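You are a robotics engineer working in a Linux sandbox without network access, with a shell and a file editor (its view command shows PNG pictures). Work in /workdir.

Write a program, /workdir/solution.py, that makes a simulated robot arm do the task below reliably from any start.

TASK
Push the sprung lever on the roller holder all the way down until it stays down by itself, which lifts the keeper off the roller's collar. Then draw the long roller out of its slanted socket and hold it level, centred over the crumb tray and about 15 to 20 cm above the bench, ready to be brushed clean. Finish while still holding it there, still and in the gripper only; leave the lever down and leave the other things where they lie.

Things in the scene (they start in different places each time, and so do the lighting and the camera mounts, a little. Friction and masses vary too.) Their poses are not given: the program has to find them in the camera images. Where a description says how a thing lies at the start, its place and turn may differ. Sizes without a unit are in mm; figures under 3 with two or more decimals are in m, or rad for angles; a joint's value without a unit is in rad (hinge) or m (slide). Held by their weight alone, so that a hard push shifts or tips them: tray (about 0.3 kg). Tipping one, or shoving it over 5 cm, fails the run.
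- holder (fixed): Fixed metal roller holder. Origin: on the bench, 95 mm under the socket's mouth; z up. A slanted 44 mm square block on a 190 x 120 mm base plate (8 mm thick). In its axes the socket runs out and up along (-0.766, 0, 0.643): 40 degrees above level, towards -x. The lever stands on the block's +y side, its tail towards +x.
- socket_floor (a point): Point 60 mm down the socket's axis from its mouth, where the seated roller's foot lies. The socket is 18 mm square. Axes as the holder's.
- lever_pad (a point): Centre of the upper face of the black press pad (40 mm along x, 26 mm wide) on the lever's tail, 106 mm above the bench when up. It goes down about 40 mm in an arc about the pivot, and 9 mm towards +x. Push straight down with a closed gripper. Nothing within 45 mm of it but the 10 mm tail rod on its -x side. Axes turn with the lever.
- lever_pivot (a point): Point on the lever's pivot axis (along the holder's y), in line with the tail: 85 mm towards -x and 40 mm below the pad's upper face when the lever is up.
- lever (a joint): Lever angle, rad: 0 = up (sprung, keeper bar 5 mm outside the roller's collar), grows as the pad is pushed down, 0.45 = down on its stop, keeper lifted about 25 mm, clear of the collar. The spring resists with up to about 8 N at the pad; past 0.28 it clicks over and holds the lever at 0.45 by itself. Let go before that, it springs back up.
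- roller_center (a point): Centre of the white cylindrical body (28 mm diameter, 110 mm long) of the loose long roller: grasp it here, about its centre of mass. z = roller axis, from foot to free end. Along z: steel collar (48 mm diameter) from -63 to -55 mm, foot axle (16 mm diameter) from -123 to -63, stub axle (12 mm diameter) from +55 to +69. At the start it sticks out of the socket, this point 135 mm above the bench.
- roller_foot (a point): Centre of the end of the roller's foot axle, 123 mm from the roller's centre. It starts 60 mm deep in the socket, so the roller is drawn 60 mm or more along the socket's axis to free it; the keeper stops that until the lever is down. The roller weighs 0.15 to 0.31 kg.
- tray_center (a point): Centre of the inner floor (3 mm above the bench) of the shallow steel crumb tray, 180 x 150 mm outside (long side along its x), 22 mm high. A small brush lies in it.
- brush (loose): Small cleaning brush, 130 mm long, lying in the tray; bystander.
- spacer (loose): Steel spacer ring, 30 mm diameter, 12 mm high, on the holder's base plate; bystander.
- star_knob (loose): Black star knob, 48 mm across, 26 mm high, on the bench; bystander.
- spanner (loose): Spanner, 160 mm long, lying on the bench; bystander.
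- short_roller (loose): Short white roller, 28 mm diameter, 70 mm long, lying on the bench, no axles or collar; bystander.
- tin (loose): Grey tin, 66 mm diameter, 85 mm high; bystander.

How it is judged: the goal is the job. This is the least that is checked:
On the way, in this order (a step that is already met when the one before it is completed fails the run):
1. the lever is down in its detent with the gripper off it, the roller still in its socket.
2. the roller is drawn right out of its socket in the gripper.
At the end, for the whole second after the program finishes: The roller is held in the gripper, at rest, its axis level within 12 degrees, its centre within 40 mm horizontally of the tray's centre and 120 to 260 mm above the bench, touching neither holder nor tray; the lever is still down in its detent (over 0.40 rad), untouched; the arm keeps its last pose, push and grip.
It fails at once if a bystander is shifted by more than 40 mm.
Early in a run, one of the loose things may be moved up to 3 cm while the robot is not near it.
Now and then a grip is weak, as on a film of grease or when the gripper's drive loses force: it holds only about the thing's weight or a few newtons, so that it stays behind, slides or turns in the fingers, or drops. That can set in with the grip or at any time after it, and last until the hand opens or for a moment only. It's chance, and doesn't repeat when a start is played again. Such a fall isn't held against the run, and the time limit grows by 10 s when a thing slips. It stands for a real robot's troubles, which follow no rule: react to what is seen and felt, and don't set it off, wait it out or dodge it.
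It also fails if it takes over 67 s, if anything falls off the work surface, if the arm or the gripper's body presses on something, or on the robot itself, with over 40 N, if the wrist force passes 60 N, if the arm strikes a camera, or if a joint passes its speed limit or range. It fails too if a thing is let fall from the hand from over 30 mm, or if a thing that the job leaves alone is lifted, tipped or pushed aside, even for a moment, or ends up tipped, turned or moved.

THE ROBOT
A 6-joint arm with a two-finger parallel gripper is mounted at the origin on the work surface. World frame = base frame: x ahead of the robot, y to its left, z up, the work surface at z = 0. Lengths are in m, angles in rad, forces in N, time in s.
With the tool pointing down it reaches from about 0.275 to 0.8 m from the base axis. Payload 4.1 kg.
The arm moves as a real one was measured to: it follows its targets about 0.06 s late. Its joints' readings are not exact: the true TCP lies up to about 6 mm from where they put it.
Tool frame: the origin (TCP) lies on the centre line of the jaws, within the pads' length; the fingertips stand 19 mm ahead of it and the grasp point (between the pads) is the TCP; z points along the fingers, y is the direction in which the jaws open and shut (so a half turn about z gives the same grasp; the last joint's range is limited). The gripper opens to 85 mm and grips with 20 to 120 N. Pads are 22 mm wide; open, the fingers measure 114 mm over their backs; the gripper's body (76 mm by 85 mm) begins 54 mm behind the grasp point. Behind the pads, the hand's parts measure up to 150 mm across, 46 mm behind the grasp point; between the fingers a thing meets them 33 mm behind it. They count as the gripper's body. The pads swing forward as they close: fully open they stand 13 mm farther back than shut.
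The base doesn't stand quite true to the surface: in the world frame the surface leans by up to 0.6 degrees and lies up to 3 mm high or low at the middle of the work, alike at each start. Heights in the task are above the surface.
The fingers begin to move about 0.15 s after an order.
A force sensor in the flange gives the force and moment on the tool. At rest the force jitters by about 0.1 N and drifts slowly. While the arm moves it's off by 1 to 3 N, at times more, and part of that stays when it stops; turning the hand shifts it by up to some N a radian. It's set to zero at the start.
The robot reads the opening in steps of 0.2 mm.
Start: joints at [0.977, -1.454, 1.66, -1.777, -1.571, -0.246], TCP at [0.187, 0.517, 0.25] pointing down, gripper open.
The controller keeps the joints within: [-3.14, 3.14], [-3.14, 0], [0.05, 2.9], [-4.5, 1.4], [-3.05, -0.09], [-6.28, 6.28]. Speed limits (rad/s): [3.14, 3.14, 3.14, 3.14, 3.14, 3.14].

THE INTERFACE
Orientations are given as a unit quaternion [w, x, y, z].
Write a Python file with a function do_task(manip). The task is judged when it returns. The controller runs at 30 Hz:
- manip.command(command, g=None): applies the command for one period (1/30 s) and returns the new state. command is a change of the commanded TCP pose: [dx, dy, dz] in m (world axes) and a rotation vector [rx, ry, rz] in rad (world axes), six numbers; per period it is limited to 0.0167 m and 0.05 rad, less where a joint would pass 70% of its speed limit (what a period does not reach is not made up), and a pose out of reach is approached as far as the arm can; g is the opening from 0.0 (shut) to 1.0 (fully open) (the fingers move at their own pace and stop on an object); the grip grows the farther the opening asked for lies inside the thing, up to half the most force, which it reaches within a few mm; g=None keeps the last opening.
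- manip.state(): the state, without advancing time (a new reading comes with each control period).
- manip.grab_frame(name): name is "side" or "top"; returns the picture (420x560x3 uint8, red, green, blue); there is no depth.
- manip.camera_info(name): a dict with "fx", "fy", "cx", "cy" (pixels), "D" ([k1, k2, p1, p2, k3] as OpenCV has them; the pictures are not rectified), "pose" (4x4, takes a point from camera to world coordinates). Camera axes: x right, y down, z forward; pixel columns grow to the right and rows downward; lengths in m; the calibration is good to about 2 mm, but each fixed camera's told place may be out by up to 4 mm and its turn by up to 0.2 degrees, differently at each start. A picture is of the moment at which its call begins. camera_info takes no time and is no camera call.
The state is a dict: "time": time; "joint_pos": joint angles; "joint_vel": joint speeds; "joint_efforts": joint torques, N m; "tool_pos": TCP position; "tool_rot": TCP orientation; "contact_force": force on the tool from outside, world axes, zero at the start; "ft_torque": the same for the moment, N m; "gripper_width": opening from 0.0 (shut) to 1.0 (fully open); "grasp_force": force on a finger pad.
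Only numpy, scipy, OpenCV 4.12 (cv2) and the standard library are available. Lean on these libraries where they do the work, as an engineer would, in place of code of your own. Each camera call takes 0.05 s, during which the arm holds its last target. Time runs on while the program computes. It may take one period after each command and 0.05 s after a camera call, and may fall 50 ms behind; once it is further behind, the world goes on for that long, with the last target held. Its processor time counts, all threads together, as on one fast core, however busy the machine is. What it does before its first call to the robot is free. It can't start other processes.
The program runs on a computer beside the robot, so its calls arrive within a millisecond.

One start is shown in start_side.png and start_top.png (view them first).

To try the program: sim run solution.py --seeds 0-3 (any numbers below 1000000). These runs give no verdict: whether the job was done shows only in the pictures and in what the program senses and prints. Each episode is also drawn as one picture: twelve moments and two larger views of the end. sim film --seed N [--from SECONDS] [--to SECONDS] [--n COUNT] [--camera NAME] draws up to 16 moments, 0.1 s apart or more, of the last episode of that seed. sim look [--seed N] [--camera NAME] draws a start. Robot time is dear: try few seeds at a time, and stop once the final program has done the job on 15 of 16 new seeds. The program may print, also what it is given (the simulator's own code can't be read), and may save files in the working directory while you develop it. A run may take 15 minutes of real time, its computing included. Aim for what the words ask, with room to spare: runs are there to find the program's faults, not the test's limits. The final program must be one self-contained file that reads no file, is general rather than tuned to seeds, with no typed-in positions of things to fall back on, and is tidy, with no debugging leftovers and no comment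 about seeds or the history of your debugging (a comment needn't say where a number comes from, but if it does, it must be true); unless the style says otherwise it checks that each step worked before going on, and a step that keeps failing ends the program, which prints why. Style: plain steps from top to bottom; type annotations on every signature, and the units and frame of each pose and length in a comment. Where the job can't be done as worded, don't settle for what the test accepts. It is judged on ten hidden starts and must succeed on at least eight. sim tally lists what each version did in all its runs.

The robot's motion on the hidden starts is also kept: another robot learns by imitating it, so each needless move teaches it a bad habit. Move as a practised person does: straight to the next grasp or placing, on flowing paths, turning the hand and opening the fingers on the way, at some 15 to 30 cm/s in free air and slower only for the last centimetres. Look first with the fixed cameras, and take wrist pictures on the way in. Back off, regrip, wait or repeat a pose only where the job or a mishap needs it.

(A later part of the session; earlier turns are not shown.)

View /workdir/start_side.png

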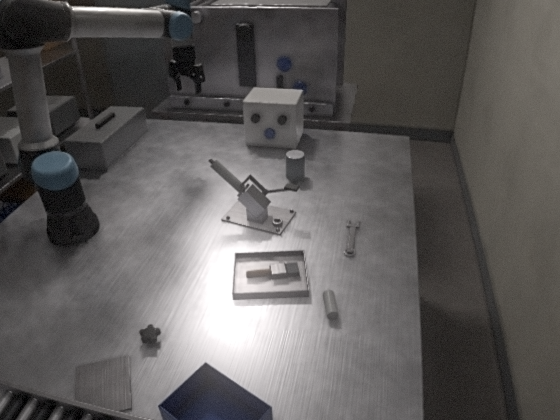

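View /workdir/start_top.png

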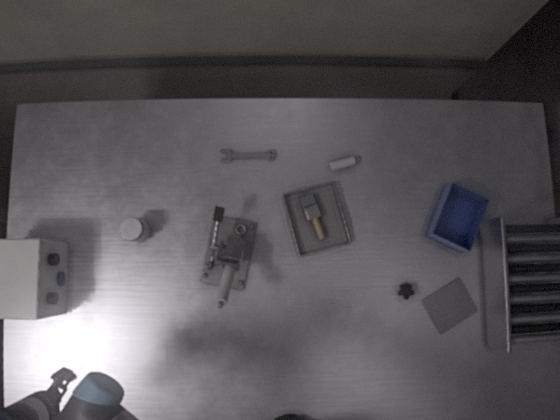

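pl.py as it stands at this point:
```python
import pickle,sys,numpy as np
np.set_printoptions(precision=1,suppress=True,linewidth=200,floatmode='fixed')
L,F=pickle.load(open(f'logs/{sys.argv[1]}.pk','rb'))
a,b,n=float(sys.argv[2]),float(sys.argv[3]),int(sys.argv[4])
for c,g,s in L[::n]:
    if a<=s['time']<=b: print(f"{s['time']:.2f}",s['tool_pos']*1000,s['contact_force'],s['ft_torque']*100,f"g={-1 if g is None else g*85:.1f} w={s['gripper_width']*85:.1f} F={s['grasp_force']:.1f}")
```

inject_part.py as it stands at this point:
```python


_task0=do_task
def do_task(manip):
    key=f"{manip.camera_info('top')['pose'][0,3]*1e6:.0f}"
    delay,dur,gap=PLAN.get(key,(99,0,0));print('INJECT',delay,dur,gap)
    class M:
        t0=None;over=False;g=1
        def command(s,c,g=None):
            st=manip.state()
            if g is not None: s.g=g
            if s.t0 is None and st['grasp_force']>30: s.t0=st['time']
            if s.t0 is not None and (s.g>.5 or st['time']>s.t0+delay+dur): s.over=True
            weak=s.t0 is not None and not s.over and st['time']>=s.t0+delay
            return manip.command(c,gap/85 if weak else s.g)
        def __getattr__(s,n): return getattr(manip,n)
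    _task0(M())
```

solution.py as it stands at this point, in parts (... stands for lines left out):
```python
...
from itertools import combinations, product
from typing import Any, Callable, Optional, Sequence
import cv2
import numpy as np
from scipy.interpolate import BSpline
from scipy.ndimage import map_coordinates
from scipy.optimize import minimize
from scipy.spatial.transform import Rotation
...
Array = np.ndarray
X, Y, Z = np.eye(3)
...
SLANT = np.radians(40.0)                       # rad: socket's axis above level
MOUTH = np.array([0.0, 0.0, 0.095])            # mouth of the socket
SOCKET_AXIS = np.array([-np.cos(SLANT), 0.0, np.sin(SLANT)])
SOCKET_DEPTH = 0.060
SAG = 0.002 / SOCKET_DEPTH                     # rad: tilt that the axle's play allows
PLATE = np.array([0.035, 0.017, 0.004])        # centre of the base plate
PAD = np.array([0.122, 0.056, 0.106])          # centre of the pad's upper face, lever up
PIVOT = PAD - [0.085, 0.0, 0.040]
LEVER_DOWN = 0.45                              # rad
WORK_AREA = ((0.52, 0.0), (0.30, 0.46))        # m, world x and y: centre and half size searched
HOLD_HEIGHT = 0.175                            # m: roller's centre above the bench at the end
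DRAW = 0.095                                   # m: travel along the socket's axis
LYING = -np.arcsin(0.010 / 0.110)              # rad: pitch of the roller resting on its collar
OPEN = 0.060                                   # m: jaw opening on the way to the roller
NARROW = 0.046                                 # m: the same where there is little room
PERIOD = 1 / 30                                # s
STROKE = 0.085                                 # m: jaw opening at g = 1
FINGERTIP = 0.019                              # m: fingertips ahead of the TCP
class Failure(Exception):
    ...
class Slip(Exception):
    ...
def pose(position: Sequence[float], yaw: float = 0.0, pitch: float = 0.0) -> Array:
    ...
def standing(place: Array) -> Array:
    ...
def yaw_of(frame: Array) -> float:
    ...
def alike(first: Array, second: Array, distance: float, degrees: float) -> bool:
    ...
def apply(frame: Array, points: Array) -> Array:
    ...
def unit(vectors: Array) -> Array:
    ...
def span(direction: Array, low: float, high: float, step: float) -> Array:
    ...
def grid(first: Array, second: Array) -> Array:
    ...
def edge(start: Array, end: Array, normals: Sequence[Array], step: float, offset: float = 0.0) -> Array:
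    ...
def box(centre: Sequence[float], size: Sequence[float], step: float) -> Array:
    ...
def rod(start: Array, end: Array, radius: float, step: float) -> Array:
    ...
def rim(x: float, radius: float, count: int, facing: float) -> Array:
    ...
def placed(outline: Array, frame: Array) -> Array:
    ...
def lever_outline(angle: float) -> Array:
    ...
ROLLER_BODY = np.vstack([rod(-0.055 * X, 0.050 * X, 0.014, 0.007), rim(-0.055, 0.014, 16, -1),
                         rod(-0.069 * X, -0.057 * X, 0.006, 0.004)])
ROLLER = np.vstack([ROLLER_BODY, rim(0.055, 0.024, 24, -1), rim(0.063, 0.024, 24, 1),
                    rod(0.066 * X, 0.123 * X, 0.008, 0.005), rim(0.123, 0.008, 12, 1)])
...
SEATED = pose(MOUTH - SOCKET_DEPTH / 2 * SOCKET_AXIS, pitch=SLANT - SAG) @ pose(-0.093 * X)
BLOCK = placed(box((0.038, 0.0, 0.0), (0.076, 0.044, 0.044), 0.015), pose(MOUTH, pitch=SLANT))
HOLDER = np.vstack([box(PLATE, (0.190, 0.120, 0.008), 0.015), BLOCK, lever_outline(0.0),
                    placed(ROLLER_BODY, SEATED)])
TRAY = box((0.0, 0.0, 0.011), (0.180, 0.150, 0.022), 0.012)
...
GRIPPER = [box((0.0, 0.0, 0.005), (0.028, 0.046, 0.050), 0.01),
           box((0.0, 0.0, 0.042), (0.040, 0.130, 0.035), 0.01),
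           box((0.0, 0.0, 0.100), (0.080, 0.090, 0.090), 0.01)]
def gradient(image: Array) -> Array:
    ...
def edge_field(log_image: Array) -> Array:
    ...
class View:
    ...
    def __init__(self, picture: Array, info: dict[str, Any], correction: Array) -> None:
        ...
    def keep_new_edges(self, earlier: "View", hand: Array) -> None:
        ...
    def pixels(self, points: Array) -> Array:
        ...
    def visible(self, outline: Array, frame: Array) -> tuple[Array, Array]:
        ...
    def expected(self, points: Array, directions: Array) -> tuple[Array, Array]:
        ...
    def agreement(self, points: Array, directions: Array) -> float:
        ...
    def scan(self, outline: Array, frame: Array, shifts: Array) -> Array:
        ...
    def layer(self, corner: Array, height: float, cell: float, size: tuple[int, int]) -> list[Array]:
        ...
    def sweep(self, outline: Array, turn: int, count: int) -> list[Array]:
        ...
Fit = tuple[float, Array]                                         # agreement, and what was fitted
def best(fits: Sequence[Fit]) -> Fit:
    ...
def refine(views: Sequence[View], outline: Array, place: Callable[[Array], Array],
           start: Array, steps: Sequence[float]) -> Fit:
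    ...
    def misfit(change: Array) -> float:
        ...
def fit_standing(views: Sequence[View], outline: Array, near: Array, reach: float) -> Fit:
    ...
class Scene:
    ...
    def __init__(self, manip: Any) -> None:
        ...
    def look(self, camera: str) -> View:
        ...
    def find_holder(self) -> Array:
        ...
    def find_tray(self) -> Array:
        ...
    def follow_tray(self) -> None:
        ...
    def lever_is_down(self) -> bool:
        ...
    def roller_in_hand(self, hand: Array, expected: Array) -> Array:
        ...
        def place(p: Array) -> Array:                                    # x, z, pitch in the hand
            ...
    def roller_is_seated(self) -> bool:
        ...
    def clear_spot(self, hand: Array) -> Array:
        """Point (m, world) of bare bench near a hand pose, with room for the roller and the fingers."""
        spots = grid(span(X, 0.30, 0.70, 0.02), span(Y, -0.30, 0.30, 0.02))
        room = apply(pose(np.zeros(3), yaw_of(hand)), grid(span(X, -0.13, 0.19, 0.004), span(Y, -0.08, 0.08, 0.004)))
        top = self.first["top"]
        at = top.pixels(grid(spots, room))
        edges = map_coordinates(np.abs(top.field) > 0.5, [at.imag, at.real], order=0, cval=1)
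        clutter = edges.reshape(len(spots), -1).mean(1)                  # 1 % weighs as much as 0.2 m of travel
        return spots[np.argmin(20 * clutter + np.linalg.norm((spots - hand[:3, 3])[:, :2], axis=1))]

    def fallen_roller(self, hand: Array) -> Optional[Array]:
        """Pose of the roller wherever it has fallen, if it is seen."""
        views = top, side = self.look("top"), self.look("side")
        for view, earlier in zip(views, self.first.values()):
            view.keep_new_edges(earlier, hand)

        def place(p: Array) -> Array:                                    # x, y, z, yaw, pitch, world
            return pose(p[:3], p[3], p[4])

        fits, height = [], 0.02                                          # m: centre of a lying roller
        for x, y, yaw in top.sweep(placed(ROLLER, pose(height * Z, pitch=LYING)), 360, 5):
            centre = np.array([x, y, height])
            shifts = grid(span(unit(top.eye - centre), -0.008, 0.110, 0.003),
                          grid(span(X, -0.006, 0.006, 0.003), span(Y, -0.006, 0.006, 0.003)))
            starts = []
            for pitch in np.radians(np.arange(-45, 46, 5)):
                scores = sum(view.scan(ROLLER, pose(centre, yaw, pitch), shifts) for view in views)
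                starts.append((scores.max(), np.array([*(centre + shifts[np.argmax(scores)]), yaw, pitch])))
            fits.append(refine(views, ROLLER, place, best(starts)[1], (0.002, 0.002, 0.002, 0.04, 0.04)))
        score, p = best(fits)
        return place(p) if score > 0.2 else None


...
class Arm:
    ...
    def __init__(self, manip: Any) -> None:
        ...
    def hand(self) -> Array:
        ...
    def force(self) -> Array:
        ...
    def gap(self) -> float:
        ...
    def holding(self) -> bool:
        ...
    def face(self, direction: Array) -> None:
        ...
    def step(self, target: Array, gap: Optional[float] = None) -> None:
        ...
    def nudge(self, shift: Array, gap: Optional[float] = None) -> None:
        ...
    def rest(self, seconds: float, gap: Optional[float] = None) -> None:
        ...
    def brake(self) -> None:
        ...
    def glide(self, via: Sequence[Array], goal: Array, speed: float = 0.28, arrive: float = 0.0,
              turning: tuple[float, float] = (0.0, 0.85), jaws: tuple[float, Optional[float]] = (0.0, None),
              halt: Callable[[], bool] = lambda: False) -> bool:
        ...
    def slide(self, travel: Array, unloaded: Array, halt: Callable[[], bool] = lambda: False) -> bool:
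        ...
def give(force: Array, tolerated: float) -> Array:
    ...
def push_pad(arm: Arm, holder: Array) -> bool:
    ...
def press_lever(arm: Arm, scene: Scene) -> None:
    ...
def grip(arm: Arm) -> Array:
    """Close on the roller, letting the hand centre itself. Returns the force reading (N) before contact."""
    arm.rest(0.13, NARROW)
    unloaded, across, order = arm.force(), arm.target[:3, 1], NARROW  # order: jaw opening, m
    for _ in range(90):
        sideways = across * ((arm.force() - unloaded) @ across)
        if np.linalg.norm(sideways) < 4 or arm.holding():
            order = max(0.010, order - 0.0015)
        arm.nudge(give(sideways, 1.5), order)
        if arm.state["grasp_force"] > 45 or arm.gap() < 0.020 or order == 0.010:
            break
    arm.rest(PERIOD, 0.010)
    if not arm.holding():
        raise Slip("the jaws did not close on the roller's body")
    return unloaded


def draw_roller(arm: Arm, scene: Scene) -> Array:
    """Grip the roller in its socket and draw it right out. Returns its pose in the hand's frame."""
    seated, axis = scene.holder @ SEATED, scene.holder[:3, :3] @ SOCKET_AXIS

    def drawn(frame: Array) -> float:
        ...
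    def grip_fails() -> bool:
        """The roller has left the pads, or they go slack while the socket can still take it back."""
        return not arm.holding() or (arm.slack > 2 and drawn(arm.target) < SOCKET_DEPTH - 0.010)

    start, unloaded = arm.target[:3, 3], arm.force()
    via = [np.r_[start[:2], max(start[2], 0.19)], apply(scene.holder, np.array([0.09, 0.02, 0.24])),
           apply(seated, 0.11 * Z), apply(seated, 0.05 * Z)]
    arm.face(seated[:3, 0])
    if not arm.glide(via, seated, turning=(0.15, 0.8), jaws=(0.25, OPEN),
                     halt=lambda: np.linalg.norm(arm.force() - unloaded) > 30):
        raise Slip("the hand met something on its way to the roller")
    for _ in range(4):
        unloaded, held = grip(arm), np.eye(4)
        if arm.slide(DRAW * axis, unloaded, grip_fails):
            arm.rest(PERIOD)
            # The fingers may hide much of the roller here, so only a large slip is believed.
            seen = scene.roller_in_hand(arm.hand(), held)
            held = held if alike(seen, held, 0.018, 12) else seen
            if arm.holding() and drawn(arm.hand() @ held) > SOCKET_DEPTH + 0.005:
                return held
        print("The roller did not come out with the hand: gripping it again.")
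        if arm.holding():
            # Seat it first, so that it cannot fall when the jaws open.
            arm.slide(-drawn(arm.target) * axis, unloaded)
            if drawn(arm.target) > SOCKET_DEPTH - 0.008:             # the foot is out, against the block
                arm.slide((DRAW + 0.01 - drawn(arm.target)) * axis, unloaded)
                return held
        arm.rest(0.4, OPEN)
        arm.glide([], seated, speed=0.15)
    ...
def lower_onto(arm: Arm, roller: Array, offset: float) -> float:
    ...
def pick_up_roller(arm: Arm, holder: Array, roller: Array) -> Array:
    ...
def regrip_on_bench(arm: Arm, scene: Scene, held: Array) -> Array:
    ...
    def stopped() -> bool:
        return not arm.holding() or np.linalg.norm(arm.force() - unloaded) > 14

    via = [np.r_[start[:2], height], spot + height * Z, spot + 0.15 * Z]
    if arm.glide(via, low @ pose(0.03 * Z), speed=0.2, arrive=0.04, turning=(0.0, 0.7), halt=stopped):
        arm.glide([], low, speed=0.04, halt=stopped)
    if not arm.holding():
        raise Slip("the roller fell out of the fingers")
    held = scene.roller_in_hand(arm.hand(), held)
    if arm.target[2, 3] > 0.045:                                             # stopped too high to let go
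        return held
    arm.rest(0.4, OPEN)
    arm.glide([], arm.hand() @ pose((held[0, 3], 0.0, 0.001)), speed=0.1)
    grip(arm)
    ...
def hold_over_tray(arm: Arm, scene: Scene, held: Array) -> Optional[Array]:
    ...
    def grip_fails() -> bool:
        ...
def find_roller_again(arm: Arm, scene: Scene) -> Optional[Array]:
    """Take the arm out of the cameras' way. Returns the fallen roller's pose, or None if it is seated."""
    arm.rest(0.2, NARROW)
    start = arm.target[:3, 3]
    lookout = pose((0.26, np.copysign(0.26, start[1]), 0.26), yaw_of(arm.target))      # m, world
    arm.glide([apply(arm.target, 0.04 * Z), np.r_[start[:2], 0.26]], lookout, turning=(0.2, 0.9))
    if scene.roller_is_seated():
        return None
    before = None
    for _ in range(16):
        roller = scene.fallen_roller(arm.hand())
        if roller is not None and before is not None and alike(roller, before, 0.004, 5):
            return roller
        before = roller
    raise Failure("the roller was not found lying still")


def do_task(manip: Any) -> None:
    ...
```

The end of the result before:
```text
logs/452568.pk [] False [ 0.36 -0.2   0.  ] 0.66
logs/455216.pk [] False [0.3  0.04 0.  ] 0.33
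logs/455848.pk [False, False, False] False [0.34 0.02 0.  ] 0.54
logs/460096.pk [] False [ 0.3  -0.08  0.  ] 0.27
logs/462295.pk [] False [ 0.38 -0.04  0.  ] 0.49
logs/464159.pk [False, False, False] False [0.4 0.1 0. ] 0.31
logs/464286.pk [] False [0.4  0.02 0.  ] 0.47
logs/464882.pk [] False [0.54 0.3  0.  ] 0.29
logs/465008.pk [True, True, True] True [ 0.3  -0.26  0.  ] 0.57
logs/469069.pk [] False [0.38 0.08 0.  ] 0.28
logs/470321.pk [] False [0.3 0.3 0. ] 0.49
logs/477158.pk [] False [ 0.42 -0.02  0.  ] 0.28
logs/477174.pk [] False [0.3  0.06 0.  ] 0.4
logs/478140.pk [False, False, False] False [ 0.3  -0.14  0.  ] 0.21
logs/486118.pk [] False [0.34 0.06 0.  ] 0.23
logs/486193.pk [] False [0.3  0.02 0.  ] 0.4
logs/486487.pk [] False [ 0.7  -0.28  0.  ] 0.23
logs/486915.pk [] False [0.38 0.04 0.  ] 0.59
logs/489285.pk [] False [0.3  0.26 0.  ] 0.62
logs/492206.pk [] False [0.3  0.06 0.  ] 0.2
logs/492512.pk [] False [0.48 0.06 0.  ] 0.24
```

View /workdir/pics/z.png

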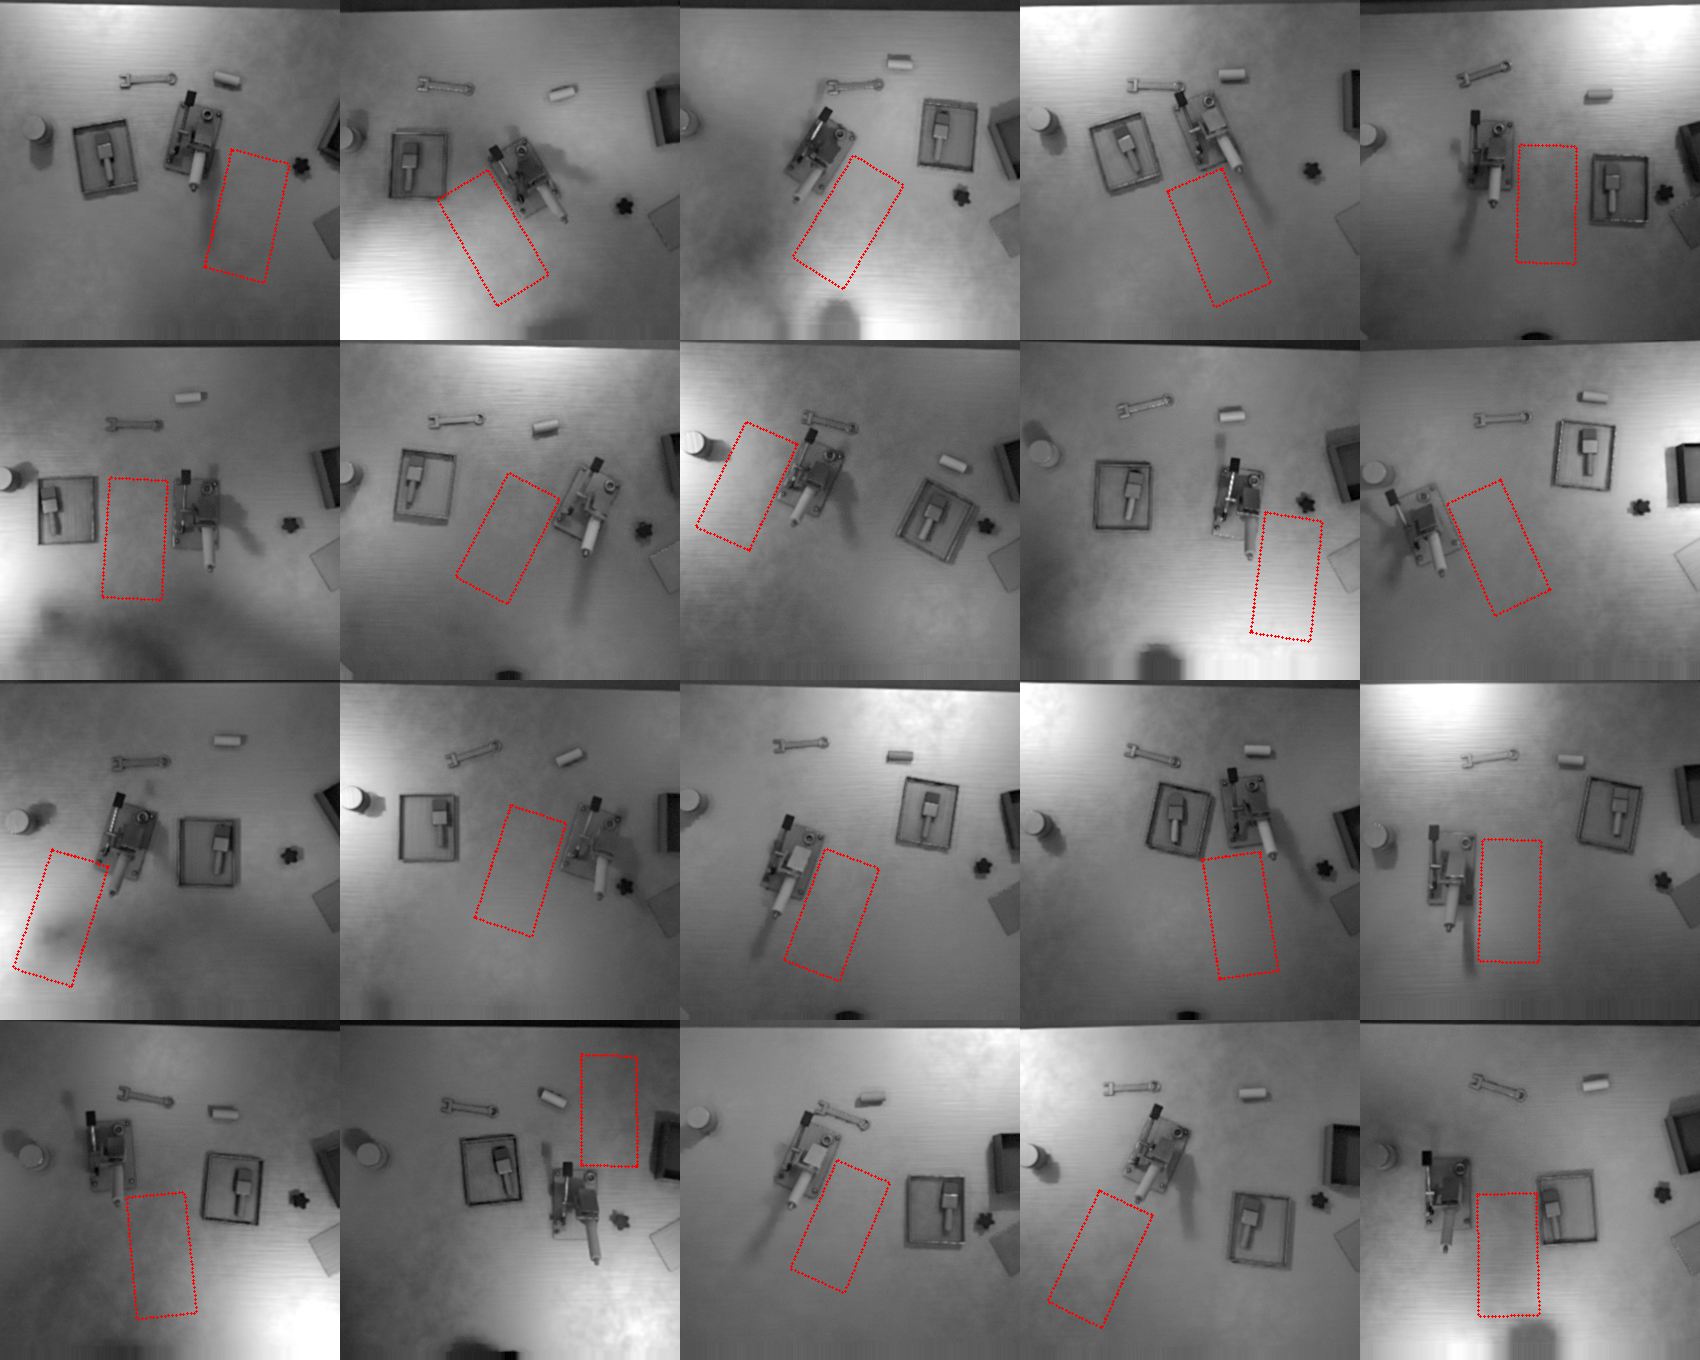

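```bash
cd /workdir; python3 - <<'E'
s=open('solution.py').read()
def rep(a,b):
    global s
    assert s.count(a)==1,a
    s=s.replace(a,b)
rep("span(X, 0.30, 0.70, 0.02), span(Y, -0.30, 0.30, 0.02))","span(X, 0.32, 0.66, 0.02), span(Y, -0.30, 0.30, 0.02))")
rep("span(X, -0.13, 0.19, 0.004), span(Y, -0.08, 0.08, 0.004)","span(X, -0.11, 0.18, 0.01), span(Y, -0.08, 0.08, 0.01)")
rep("edges = map_coordinates(np.abs(top.field) > 0.5, [at.imag, at.real], order=0, cval=1)","strong = cv2.blur((np.abs(top.field) > 0.5).astype(np.float32), (4, 4))\n        edges = map_coordinates(strong, [at.imag, at.real], order=0, cval=1)")
rep("""    if scene.roller_is_seated():
""","""    arm.rest(0.15)
    if scene.roller_is_seated():
""")
open('solution.py','w').write(s)
E
mk(){ (cat solution.py trace_part.py; echo "PLAN=$1"; cat inject_part.py log_part.py) > dev.py; }
mk "{'455216':(.2,99,27.8),'464882':(.9,99,27.8),'478140':(1.5,.4,36),'455848':(2.2,99,27.8),'464159':(3.2,.4,36),'492206':(3.0,99,27.85),'452568':(.65,99,27.9),'486193':(3.3,.4,36)}"; sim run dev.py --seeds 1-8 | grep -v "find_"; sim tally | tail -2
```

```text
seed 1: ran (14.24 s, 0.24 s of it while the program computed)
  peaks (forces smoothed over 0.04 s; joint_speed as a share of its limit): {'wrist_N': 14.85, 'joint_speed': 0.48}
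  printed:
    INJECT 0.2 99 27.8
    The roller did not come out with the hand: gripping it again.
    10.1 roller_in_hand [0. 0. 0.] yaw 0 pitch -0.0
    10.2 follow_tray [ 0.523  0.243 -0.043]
    12.9 roller_in_hand [0. 0. 0.] yaw 0 pitch -0.0
    Done: the roller is held level over the tray and the lever is down.
    log 455216
seed 2: ran (14.64 s, 0.38 s of it while the program computed)
  peaks (forces smoothed over 0.04 s; joint_speed as a share of its limit): {'wrist_N': 13.05, 'joint_speed': 0.55}
  printed:
    INJECT 0.9 99 27.8
    The roller did not come out with the hand: gripping it again.
    10.5 roller_in_hand [ 2. -0.  2.] yaw 0 pitch 2.5
    10.6 follow_tray [ 0.484 -0.24  -0.484]
    13.3 roller_in_hand [-5.  0. -6.] yaw 0 pitch 0.7
    Done: the roller is held level over the tray and the lever is down.
    log 464882
seed 3: ran (20.53 s, 0.9 s of it while the program computed)
  peaks (forces smoothed over 0.04 s; joint_speed as a share of its limit): {'wrist_N': 14.58, 'joint_speed': 0.56}
  printed:
    INJECT 1.5 0.4 36
    8.8 roller_in_hand [ 2.  0. -4.] yaw -0 pitch -1.5
    8.9 follow_tray [ 0.578  0.023 -0.202]
    Looking for the roller: the roller fell out of the fingers.
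    11.2 roller_is_seated False
    11.6 fallen_roller [ 445. -182.   19.] yaw 20 pitch -6.0
    12.1 fallen_roller [ 445. -182.   19.] yaw 20 pitch -6.0
    12.2 follow_tray [ 0.578  0.023 -0.208]
    19.2 roller_in_hand [  2.   0. -11.] yaw -0 pitch 1.1
    Done: the roller is held level over the tray and the lever is down.
    log 478140
seed 4: ran (24.57 s, 1.12 s of it while the program computed)
  peaks (forces smoothed over 0.04 s; joint_speed as a share of its limit): {'wrist_N': 14.29, 'joint_speed': 0.53}
  printed:
    INJECT 2.2 99 27.8
    8.3 roller_in_hand [0. 0. 0.] yaw 0 pitch -0.0
    8.4 follow_tray [ 0.601 -0.268 -0.122]
    The grip is weak: laying the roller down to grip it again.
    9.7 clear_spot [ 0.36 -0.08  0.  ]
    12.2 roller_in_hand [0. 0. 0.] yaw 0 pitch -0.0
    Looking for the roller: the jaws did not close on the roller's body.
    15.7 roller_is_seated False
    16.2 fallen_roller [ 576. -104.   19.] yaw 162 pitch -5.5
    16.6 fallen_roller [ 576. -104.   20.] yaw 162 pitch -5.3
    16.7 follow_tray [ 0.595 -0.265 -0.095]
    23.2 roller_in_hand [ 2.  0. -8.] yaw -0 pitch 0.5
    Done: the roller is held level over the tray and the lever is down.
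    log 455848
seed 5: ran (24.56 s, 1.82 s of it while the program computed)
  peaks (forces smoothed over 0.04 s; joint_speed as a share of its limit): {'wrist_N': 17.05, 'joint_speed': 0.56}
  printed:
    INJECT 3.2 0.4 36
    8.3 roller_in_hand [0. 0. 0.] yaw 0 pitch -0.0
    8.4 follow_tray [0.507 0.284 0.042]
    Looking for the roller: the roller fell out of the fingers.
    12.3 roller_is_seated False
    12.7 fallen_roller [504. 292.  19.] yaw -6 pitch -9.5
    13.1 fallen_roller [502. 290.  30.] yaw -5 pitch -4.1
    13.5 fallen_roller [504. 295.  32.] yaw -10 pitch -4.1
    13.9 fallen_roller [503. 289.  31.] yaw -7 pitch -4.8
    14.4 fallen_roller [503. 290.  31.] yaw -7 pitch -4.4
    14.5 follow_tray [0.507 0.284 0.042]
    23.2 roller_in_hand [-33.  -0. -17.] yaw 0 pitch -0.7
    Done: the roller is held level over the tray and the lever is down.
    log 464159
seed 6: ran (24.71 s, 0.96 s of it while the program computed)
  peaks (forces smoothed over 0.04 s; joint_speed as a share of its limit): {'wrist_N': 13.98, 'joint_speed': 0.56}
  printed:
    INJECT 3.0 99 27.85
    7.7 roller_in_hand [0. 0. 0.] yaw 0 pitch -0.0
    7.8 follow_tray [ 0.454 -0.097  0.075]
    The grip is weak: laying the roller down to grip it again.
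    9.9 clear_spot [0.34 0.06 0.  ]
    12.6 roller_in_hand [0. 0. 0.] yaw 0 pitch -0.0
    Looking for the roller: the jaws did not close on the roller's body.
    16.1 roller_is_seated False
    16.6 fallen_roller [ 460. -117.   27.] yaw 10 pitch -5.2
    16.9 fallen_roller [ 459. -116.   26.] yaw 10 pitch -5.0
    17.0 follow_tray [ 0.455 -0.097  0.063]
    23.4 roller_in_hand [-1.  0. -6.] yaw 0 pitch -0.5
    Done: the roller is held level over the tray and the lever is down.
    log 492206
seed 7: ran (28.67 s, 0.93 s of it while the program computed)
  peaks (forces smoothed over 0.04 s; joint_speed as a share of its limit): {'wrist_N': 14.43, 'joint_speed': 0.58}
  printed:
    INJECT 0.65 99 27.9
    8.7 roller_in_hand [37. -0. 18.] yaw 0 pitch -16.8
    The roller did not come out with the hand: gripping it again.
    Looking for the roller: the jaws did not close on the roller's body.
    13.5 roller_is_seated False
    13.9 fallen_roller [448. -47.  12.] yaw 168 pitch -0.0
    14.3 fallen_roller [448. -47.  11.] yaw 167 pitch 1.1
    14.4 follow_tray [0.535 0.181 0.202]
    27.3 roller_in_hand [32. -0. -4.] yaw 0 pitch -2.6
    Done: the roller is held level over the tray and the lever is down.
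    log 452568
seed 8: ran (21.0 s, 1.25 s of it while the program computed)
  peaks (forces smoothed over 0.04 s; joint_speed as a share of its limit): {'wrist_N': 13.55, 'joint_speed': 0.6}
  printed:
    INJECT 3.3 0.4 36
    8.1 roller_in_hand [-2.  0. -5.] yaw -0 pitch -2.8
    8.2 follow_tray [ 0.512 -0.168 -0.073]
    Looking for the roller: the roller fell out of the fingers.
    12.2 roller_is_seated False
    12.8 fallen_roller [ 486. -145.   23.] yaw -19 pitch -5.2
    13.3 fallen_roller [ 486. -145.   22.] yaw -19 pitch -5.3
    13.4 follow_tray [ 0.504 -0.158 -0.08 ]
    19.2 roller_in_hand [-3.  0. -8.] yaw -0 pitch 4.2
    19.7 roller_in_hand [-3.  0. -8.] yaw -0 pitch 4.2
    Done: the roller is held level over the tray and the lever is down.
    log 486193
seed 1 drawn, picture: /workdir/pics/film_52_1.png
seed 2 drawn, picture: /workdir/pics/film_52_2.png
seed 3 drawn, picture: /workdir/pics/film_52_3.png
seed 4 drawn, picture: /workdir/pics/film_52_4.png
seed 5 drawn, picture: /workdir/pics/film_52_5.png
seed 6 drawn, picture: /workdir/pics/film_52_6.png
seed 7 drawn, picture: /workdir/pics/film_52_7.png
seed 8 drawn, picture: /workdir/pics/film_52_8.png
8 run
version 7, dev.py: 8 runs, on seeds 1-8; peak wrist force 17 N, highest fall 134 mm, largest shift of a thing to be left alone 15 mm
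The program as it stands hasn't run.
```

```bash
cd /workdir; python3 pl.py 452568 7.2 10.3 3|cut -c1-140; echo; python3 pl.py 455848 9 10 4; python3 pl.py 452568 17 25 9; sim film --seed 7 --from 7.6 --to 10.6 --n 12
```

View /workdir/pics/film_52_7.png

```text
7.29 [501.8 -56.6 133.2] [1.6 0.7 0.9] [  60.7 -103.9  -38.2] g=10.0 w=26.4 F=58.3
7.39 [501.7 -56.6 133.3] [ 4.2 -0.5 -2.4] [  27.0 -200.2  -31.5] g=10.0 w=26.4 F=58.4
7.49 [500.5 -56.3 134.3] [ 3.9 -1.1 -3.3] [  12.8 -198.0  -26.6] g=10.0 w=26.4 F=58.4
7.59 [497.0 -55.5 137.1] [ 2.1 -1.5 -3.9] [  -4.1 -172.6  -17.5] g=10.0 w=26.4 F=58.4
7.69 [490.8 -54.1 142.4] [ 1.2 -1.2 -5.0] [ -19.2 -158.8  -11.7] g=10.0 w=26.4 F=58.4
7.79 [482.0 -52.2 149.8] [ 1.0 -3.0 -4.7] [ -39.2 -143.8   -1.5] g=10.0 w=26.4 F=58.4
7.89 [471.5 -49.8 158.9] [ 0.2 -2.8 -4.2] [ -40.2 -138.9   -0.0] g=10.0 w=26.4 F=58.4
7.99 [460.5 -47.3 168.5] [-0.2 -3.7 -3.0] [ -39.3 -135.5   -0.4] g=27.9 w=26.4 F=58.4
8.09 [450.1 -44.9 177.5] [-0.5 -2.9 -4.1] [ -40.4 -134.3    1.2] g=27.9 w=27.9 F=7.3
8.19 [441.5 -42.9 185.0] [-0.1 -3.3 -5.1] [ -53.1 -155.8    4.3] g=27.9 w=27.9 F=2.1
8.29 [435.5 -41.5 190.2] [ 0.2 -4.4 -3.2] [ -47.5 -123.1    5.9] g=27.9 w=27.9 F=1.1
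8.39 [432.2 -40.8 193.1] [-0.5 -2.8 -1.7] [-32.6 -93.0   1.5] g=27.9 w=27.9 F=0.0
8.49 [431.0 -40.5 194.1] [ 0.0 -3.1 -1.5] [-30.6 -95.3   0.2] g=27.9 w=27.9 F=0.0
8.70 [430.8 -40.5 194.2] [ 0.1 -3.4 -1.5] [ -33.8 -100.6    0.5] g=27.9 w=27.9 F=0.0
8.80 [431.0 -40.5 194.0] [-0.1 -3.3 -1.6] [-32.7 -97.8   0.9] g=27.9 w=27.9 F=0.0
8.90 [432.3 -40.8 192.9] [-0.3 -3.3 -1.3] [-32.5 -95.2   1.0] g=27.9 w=27.9 F=0.0
9.00 [435.8 -41.6 190.0] [-0.3 -2.4 -1.1] [-30.2 -92.4   1.3] g=27.9 w=27.9 F=0.0
9.10 [441.9 -43.0 184.8] [-0.1 -3.1 -2.1] [-28.9 -92.8  -0.1] g=27.9 w=27.9 F=0.0
9.20 [450.5 -45.0 177.3] [ 0.0 -3.0 -1.7] [-29.7 -93.3  -0.1] g=27.9 w=27.9 F=0.0
9.30 [461.0 -47.4 168.2] [-0.4 -3.1 -1.3] [-31.9 -95.0   2.2] g=27.9 w=27.9 F=0.0
9.40 [472.1 -50.0 158.6] [-0.3 -2.8 -1.4] [ -31.5 -100.5    0.3] g=27.9 w=27.9 F=0.0
9.50 [482.5 -52.4 149.6] [-0.3 -3.6 -1.2] [ -32.3 -101.9    0.6] g=27.9 w=27.9 F=0.0
9.60 [491.1 -54.3 142.2] [-0.2 -2.1 -1.1] [ -32.5 -105.3    1.5] g=27.9 w=27.9 F=0.0
9.70 [497.0 -55.7 137.0] [ 0.1 -3.2 -1.5] [ -35.0 -104.2   -0.2] g=27.9 w=27.9 F=0.0
9.80 [500.4 -56.5 134.1] [-0.0 -3.2 -1.7] [ -34.3 -105.0    1.7] g=27.9 w=27.9 F=0.0
9.90 [501.6 -56.7 133.1] [ 0.2 -3.3 -1.4] [ -31.6 -101.2    1.6] g=27.9 w=27.9 F=0.0
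10.00 [501.7 -56.8 133.0] [-0.2 -3.0 -1.2] [-31.1 -97.4   2.4] g=60.0 w=27.9 F=0.0
10.10 [501.7 -56.8 133.1] [-0.1 -3.0 -1.0] [-29.7 -98.1   1.5] g=60.0 w=29.4 F=0.0
10.20 [501.7 -56.7 133.1] [-0.1 -3.1 -1.1] [-31.1 -96.9   1.3] g=60.0 w=43.6 F=0.0
10.30 [501.7 -56.8 133.1] [ 0.1 -3.1 -1.0] [ -31.0 -101.5    2.0] g=60.0 w=58.2 F=0.0

9.00 [428.0  92.0 230.3] [ 5.7 -1.1 -4.1] [ -53.6 -112.6   -4.7] g=10.0 w=26.4 F=58.3
9.13 [440.6  65.6 231.1] [ 5.7 -1.7 -1.7] [-39.3 -98.3  -4.4] g=27.8 w=26.4 F=58.3
9.27 [453.3  39.3 230.2] [ 6.8 -0.9 -2.8] [-21.0 -79.3  -4.7] g=27.8 w=27.4 F=20.7
9.40 [465.9  12.9 228.4] [ 4.9  0.5 -3.3] [-19.1 -66.5  -6.6] g=27.8 w=27.7 F=1.8
9.53 [478.5 -13.4 226.0] [ 5.5  0.2 -0.7] [  0.3 -41.3  -3.7] g=27.8 w=27.7 F=0.8
9.67 [489.3 -36.6 223.7] [ 6.2 -1.2  0.3] [-22.2 -34.4  -4.2] g=27.8 w=27.7 F=0.0
9.80 [492.0 -43.0 222.9] [ 6.5 -0.3 -0.0] [ -2.8 -38.0  -4.8] g=27.8 w=27.7 F=0.0
9.93 [484.2 -45.0 222.8] [ 6.8 -0.3  0.0] [  0.8 -38.0  -7.3] g=27.8 w=27.7 F=0.0
17.16 [447.9 -46.4  37.5] [-0.8 -3.5  0.8] [-7.6  5.1 -2.6] g=46.0 w=46.1 F=0.0
17.46 [448.0 -46.5  28.6] [-0.8 -3.3 -0.4] [-5.2  6.4 -2.7] g=46.0 w=46.1 F=0.0
17.76 [448.2 -46.5  29.3] [-1.0 -2.4 -1.1] [-6.5  8.7 -0.2] g=46.0 w=46.1 F=0.0
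18.06 [469.0 -51.4  65.5] [-0.4 -3.0  2.0] [-5.7  3.5 -3.5] g=46.0 w=46.1 F=0.0
18.36 [476.7 -53.2  56.4] [-1.3 -2.9  0.3] [-6.8  4.0 -3.3] g=46.0 w=46.1 F=0.0
18.66 [476.9 -53.2  47.5] [-0.6 -2.9 -0.1] [-6.4  3.3 -3.1] g=46.0 w=46.1 F=0.0
18.96 [477.1 -53.3  38.5] [-0.9 -3.2  0.1] [-6.2  5.0 -2.6] g=46.0 w=46.1 F=0.0
19.26 [477.2 -53.3  29.6] [-0.6 -3.1  0.5] [-5.4  5.1 -3.0] g=46.0 w=46.1 F=0.0
19.56 [476.8 -53.3  27.0] [-0.6 -2.7 -0.7] [-9.2  1.9 -3.2] g=46.0 w=46.1 F=0.0
19.86 [449.3 -46.8  59.3] [-0.2 -2.2  0.4] [-4.7  5.5 -2.7] g=46.0 w=46.1 F=0.0
20.16 [418.2 -39.5  60.5] [-0.8 -2.4  0.5] [-4.2  9.7 -2.5] g=46.0 w=46.1 F=0.0
20.46 [418.4 -39.6  51.5] [-1.1 -3.0  0.1] [-5.2  4.7 -3.9] g=46.0 w=46.1 F=0.0
20.76 [418.6 -39.6  42.5] [-0.8 -3.3  0.4] [-8.4  5.2 -3.9] g=46.0 w=46.1 F=0.0
21.06 [418.7 -39.6  33.6] [-0.7 -3.3  0.2] [-5.2  3.9 -3.7] g=46.0 w=46.1 F=0.0
21.36 [418.9 -39.7  24.7] [-0.8 -2.8 -0.3] [-5.3  4.7 -4.2] g=46.0 w=46.1 F=0.0
21.66 [426.6 -41.4  43.5] [-1.1 -2.0 -0.6] [-0.7 16.7 -3.7] g=46.0 w=46.1 F=0.0
21.96 [470.8 -51.9  66.5] [-0.7 -3.3  0.7] [-9.0 -8.5 -2.9] g=46.0 w=46.1 F=0.0
22.26 [476.8 -53.2  55.4] [-0.7 -3.1  0.4] [-6.3  6.1 -4.7] g=46.0 w=46.1 F=0.0
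22.56 [476.9 -53.3  46.5] [-0.8 -2.8  0.3] [-3.6  5.0 -5.2] g=46.0 w=46.1 F=0.0
22.86 [477.1 -53.3  37.5] [-0.8 -2.6  0.3] [-5.5  4.4 -2.0] g=46.0 w=46.1 F=0.0
23.16 [477.2 -53.3  28.6] [-1.0 -2.7  0.3] [-5.1  4.9 -4.1] g=46.0 w=46.1 F=0.0
23.46 [477.3 -53.3  24.0] [-1.0 -3.0 -0.1] [-6.1  5.9 -2.9] g=44.5 w=46.1 F=0.0
23.76 [477.3 -53.3  24.0] [-0.5 -2.7  0.0] [-4.1  1.0 -1.9] g=31.0 w=37.6 F=0.1
24.06 [477.5 -53.4  24.1] [-1.8 -2.7  3.3] [ 2.5 27.0 -3.5] g=10.0 w=26.3 F=58.5
24.36 [466.4 -52.4  39.8] [ 0.1 -3.7 -1.6] [ -8.8 -10.5  -3.3] g=10.0 w=26.3 F=59.0
24.66 [433.7 -49.5  54.3] [-0.6 -3.5 -2.4] [-7.5 -8.1 -3.6] g=10.0 w=26.3 F=59.0
24.96 [417.2 -47.9  70.2] [-0.7 -2.9 -3.8] [-10.3  -5.9  -1.3] g=10.0 w=26.3 F=59.0
picture: /workdir/pics/part_0_7.png
```

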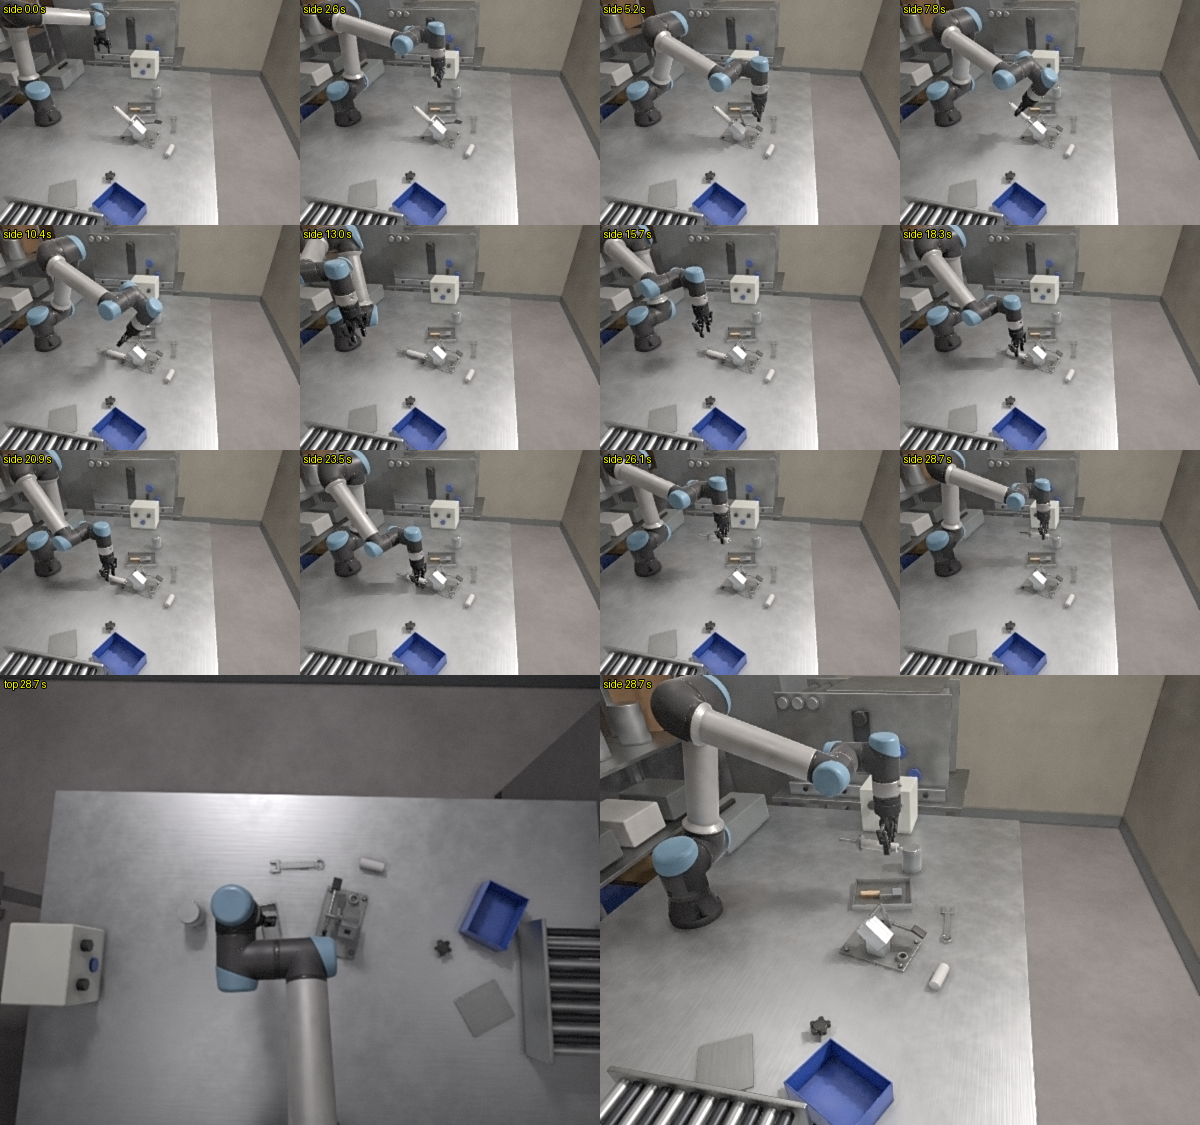

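```bash
cd /workdir; python3 - <<'E'
s=open('solution.py').read()
def rep(a,b):
    global s
    assert s.count(a)==1,a
    s=s.replace(a,b)
rep("""        score, p = best(fits)
        return place""","""        score, p = best(fits)
        p[2] = max(p[2], height)
        return place""")
rep("fits, height = [], 0.02  ","fits, height = [], 0.019 ")
a=s.index('        print("The roller did not come out');b=s.index("        arm.rest(0.4, OPEN)\n        arm.glide([], seated")
s=s[:a]+'''        if not arm.holding():
            raise Slip("the roller slid out of the fingers at the socket")
        print("The roller did not come out with the hand: gripping it again.")
        # Seat it first, so that it cannot fall when the jaws open.
        arm.slide(-drawn(arm.target) * axis, unloaded)
        if drawn(arm.target) > SOCKET_DEPTH - 0.008:                 # the foot is out, against the block
            arm.slide((DRAW + 0.01 - drawn(arm.target)) * axis, unloaded)
            return held
'''+s[b:]
open('solution.py','w').write(s)
s=open('inject_part.py').read()
s=s.replace("            return manip.command(c,gap","            s.n=getattr(s,'n',0)+1 if weak and gap<28 and st['grasp_force']<.2 else 0\n            if s.n>2: s.over=True\n            return manip.command(c,gap").replace("t0=None;over","n=0;t0=None;over")
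open('inject_part.py','w').write(s)
E
mk(){ (cat solution.py trace_part.py; echo "PLAN=$1"; cat inject_part.py log_part.py) > dev.py; }
mk "{'455848':(2.2,99,27.4),'464159':(1.6,99,27.55),'492206':(3.0,99,27.6),'452568':(.65,99,27.55)}"; sim run dev.py --seeds 4-7 | grep -v "find_"; sim tally | tail -2
```

```text
seed 4: ran (17.72 s, 0.43 s of it while the program computed)
  peaks (forces smoothed over 0.04 s; joint_speed as a share of its limit): {'wrist_N': 14.29, 'joint_speed': 0.53}
  printed:
    INJECT 2.2 99 27.4
    8.3 roller_in_hand [0. 0. 0.] yaw 0 pitch -0.0
    8.4 follow_tray [ 0.601 -0.268 -0.127]
    The grip is weak: laying the roller down to grip it again.
    9.7 clear_spot [ 0.36 -0.08  0.  ]
    12.2 roller_in_hand [-4. -0. -4.] yaw 0 pitch -3.0
    16.4 roller_in_hand [ -2.  -0. -12.] yaw 0 pitch -6.4
    Done: the roller is held level over the tray and the lever is down.
    log 455848
seed 5: ran (15.03 s, 0.28 s of it while the program computed)
  peaks (forces smoothed over 0.04 s; joint_speed as a share of its limit): {'wrist_N': 16.14, 'joint_speed': 0.56}
  printed:
    INJECT 1.6 99 27.55
    The roller did not come out with the hand: gripping it again.
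    10.3 roller_in_hand [ 4. -0.  0.] yaw -0 pitch 8.8
    10.4 follow_tray [0.507 0.284 0.043]
    13.0 roller_in_hand [5. 0. 2.] yaw -0 pitch 8.8
    13.7 roller_in_hand [4. 0. 2.] yaw -0 pitch 7.3
    Done: the roller is held level over the tray and the lever is down.
    log 464159
seed 6: ran (17.62 s, 0.3 s of it while the program computed)
  peaks (forces smoothed over 0.04 s; joint_speed as a share of its limit): {'wrist_N': 14.1, 'joint_speed': 0.56}
  printed:
    INJECT 3.0 99 27.6
    7.7 roller_in_hand [0. 0. 0.] yaw 0 pitch -0.0
    7.8 follow_tray [ 0.454 -0.098  0.065]
    The grip is weak: laying the roller down to grip it again.
    9.9 clear_spot [0.34 0.06 0.  ]
    12.6 roller_in_hand [-1.  0. -2.] yaw -0 pitch 0.2
    16.3 roller_in_hand [ -5.   0. -10.] yaw -0 pitch -5.5
    Done: the roller is held level over the tray and the lever is down.
    log 492206
seed 7: ran (17.96 s, 0.36 s of it while the program computed)
  peaks (forces smoothed over 0.04 s; joint_speed as a share of its limit): {'wrist_N': 14.42, 'joint_speed': 0.58}
  printed:
    INJECT 0.65 99 27.55
    8.6 roller_in_hand [ 0.  0. -4.] yaw -0 pitch -0.5
    8.7 follow_tray [0.535 0.181 0.206]
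    The grip is weak: laying the roller down to grip it again.
    8.9 clear_spot [ 0.34 -0.2   0.  ]
    11.5 roller_in_hand [-6.  0. -2.] yaw 0 pitch 0.5
    16.2 roller_in_hand [  1.   0. -14.] yaw 0 pitch -1.2
    16.6 roller_in_hand [  1.   0. -14.] yaw 0 pitch -1.2
    Done: the roller is held level over the tray and the lever is down.
    log 452568
seed 4 drawn, picture: /workdir/pics/film_56_4.png
seed 5 drawn, picture: /workdir/pics/film_56_5.png
seed 6 drawn, picture: /workdir/pics/film_56_6.png
seed 7 drawn, picture: /workdir/pics/film_56_7.png
4 run
version 8, dev.py: 4 runs, on seeds 4-7; peak wrist force 16 N, highest fall 0 mm, largest shift of a thing to be left alone 0 mm
The program as it stands hasn't run.
```

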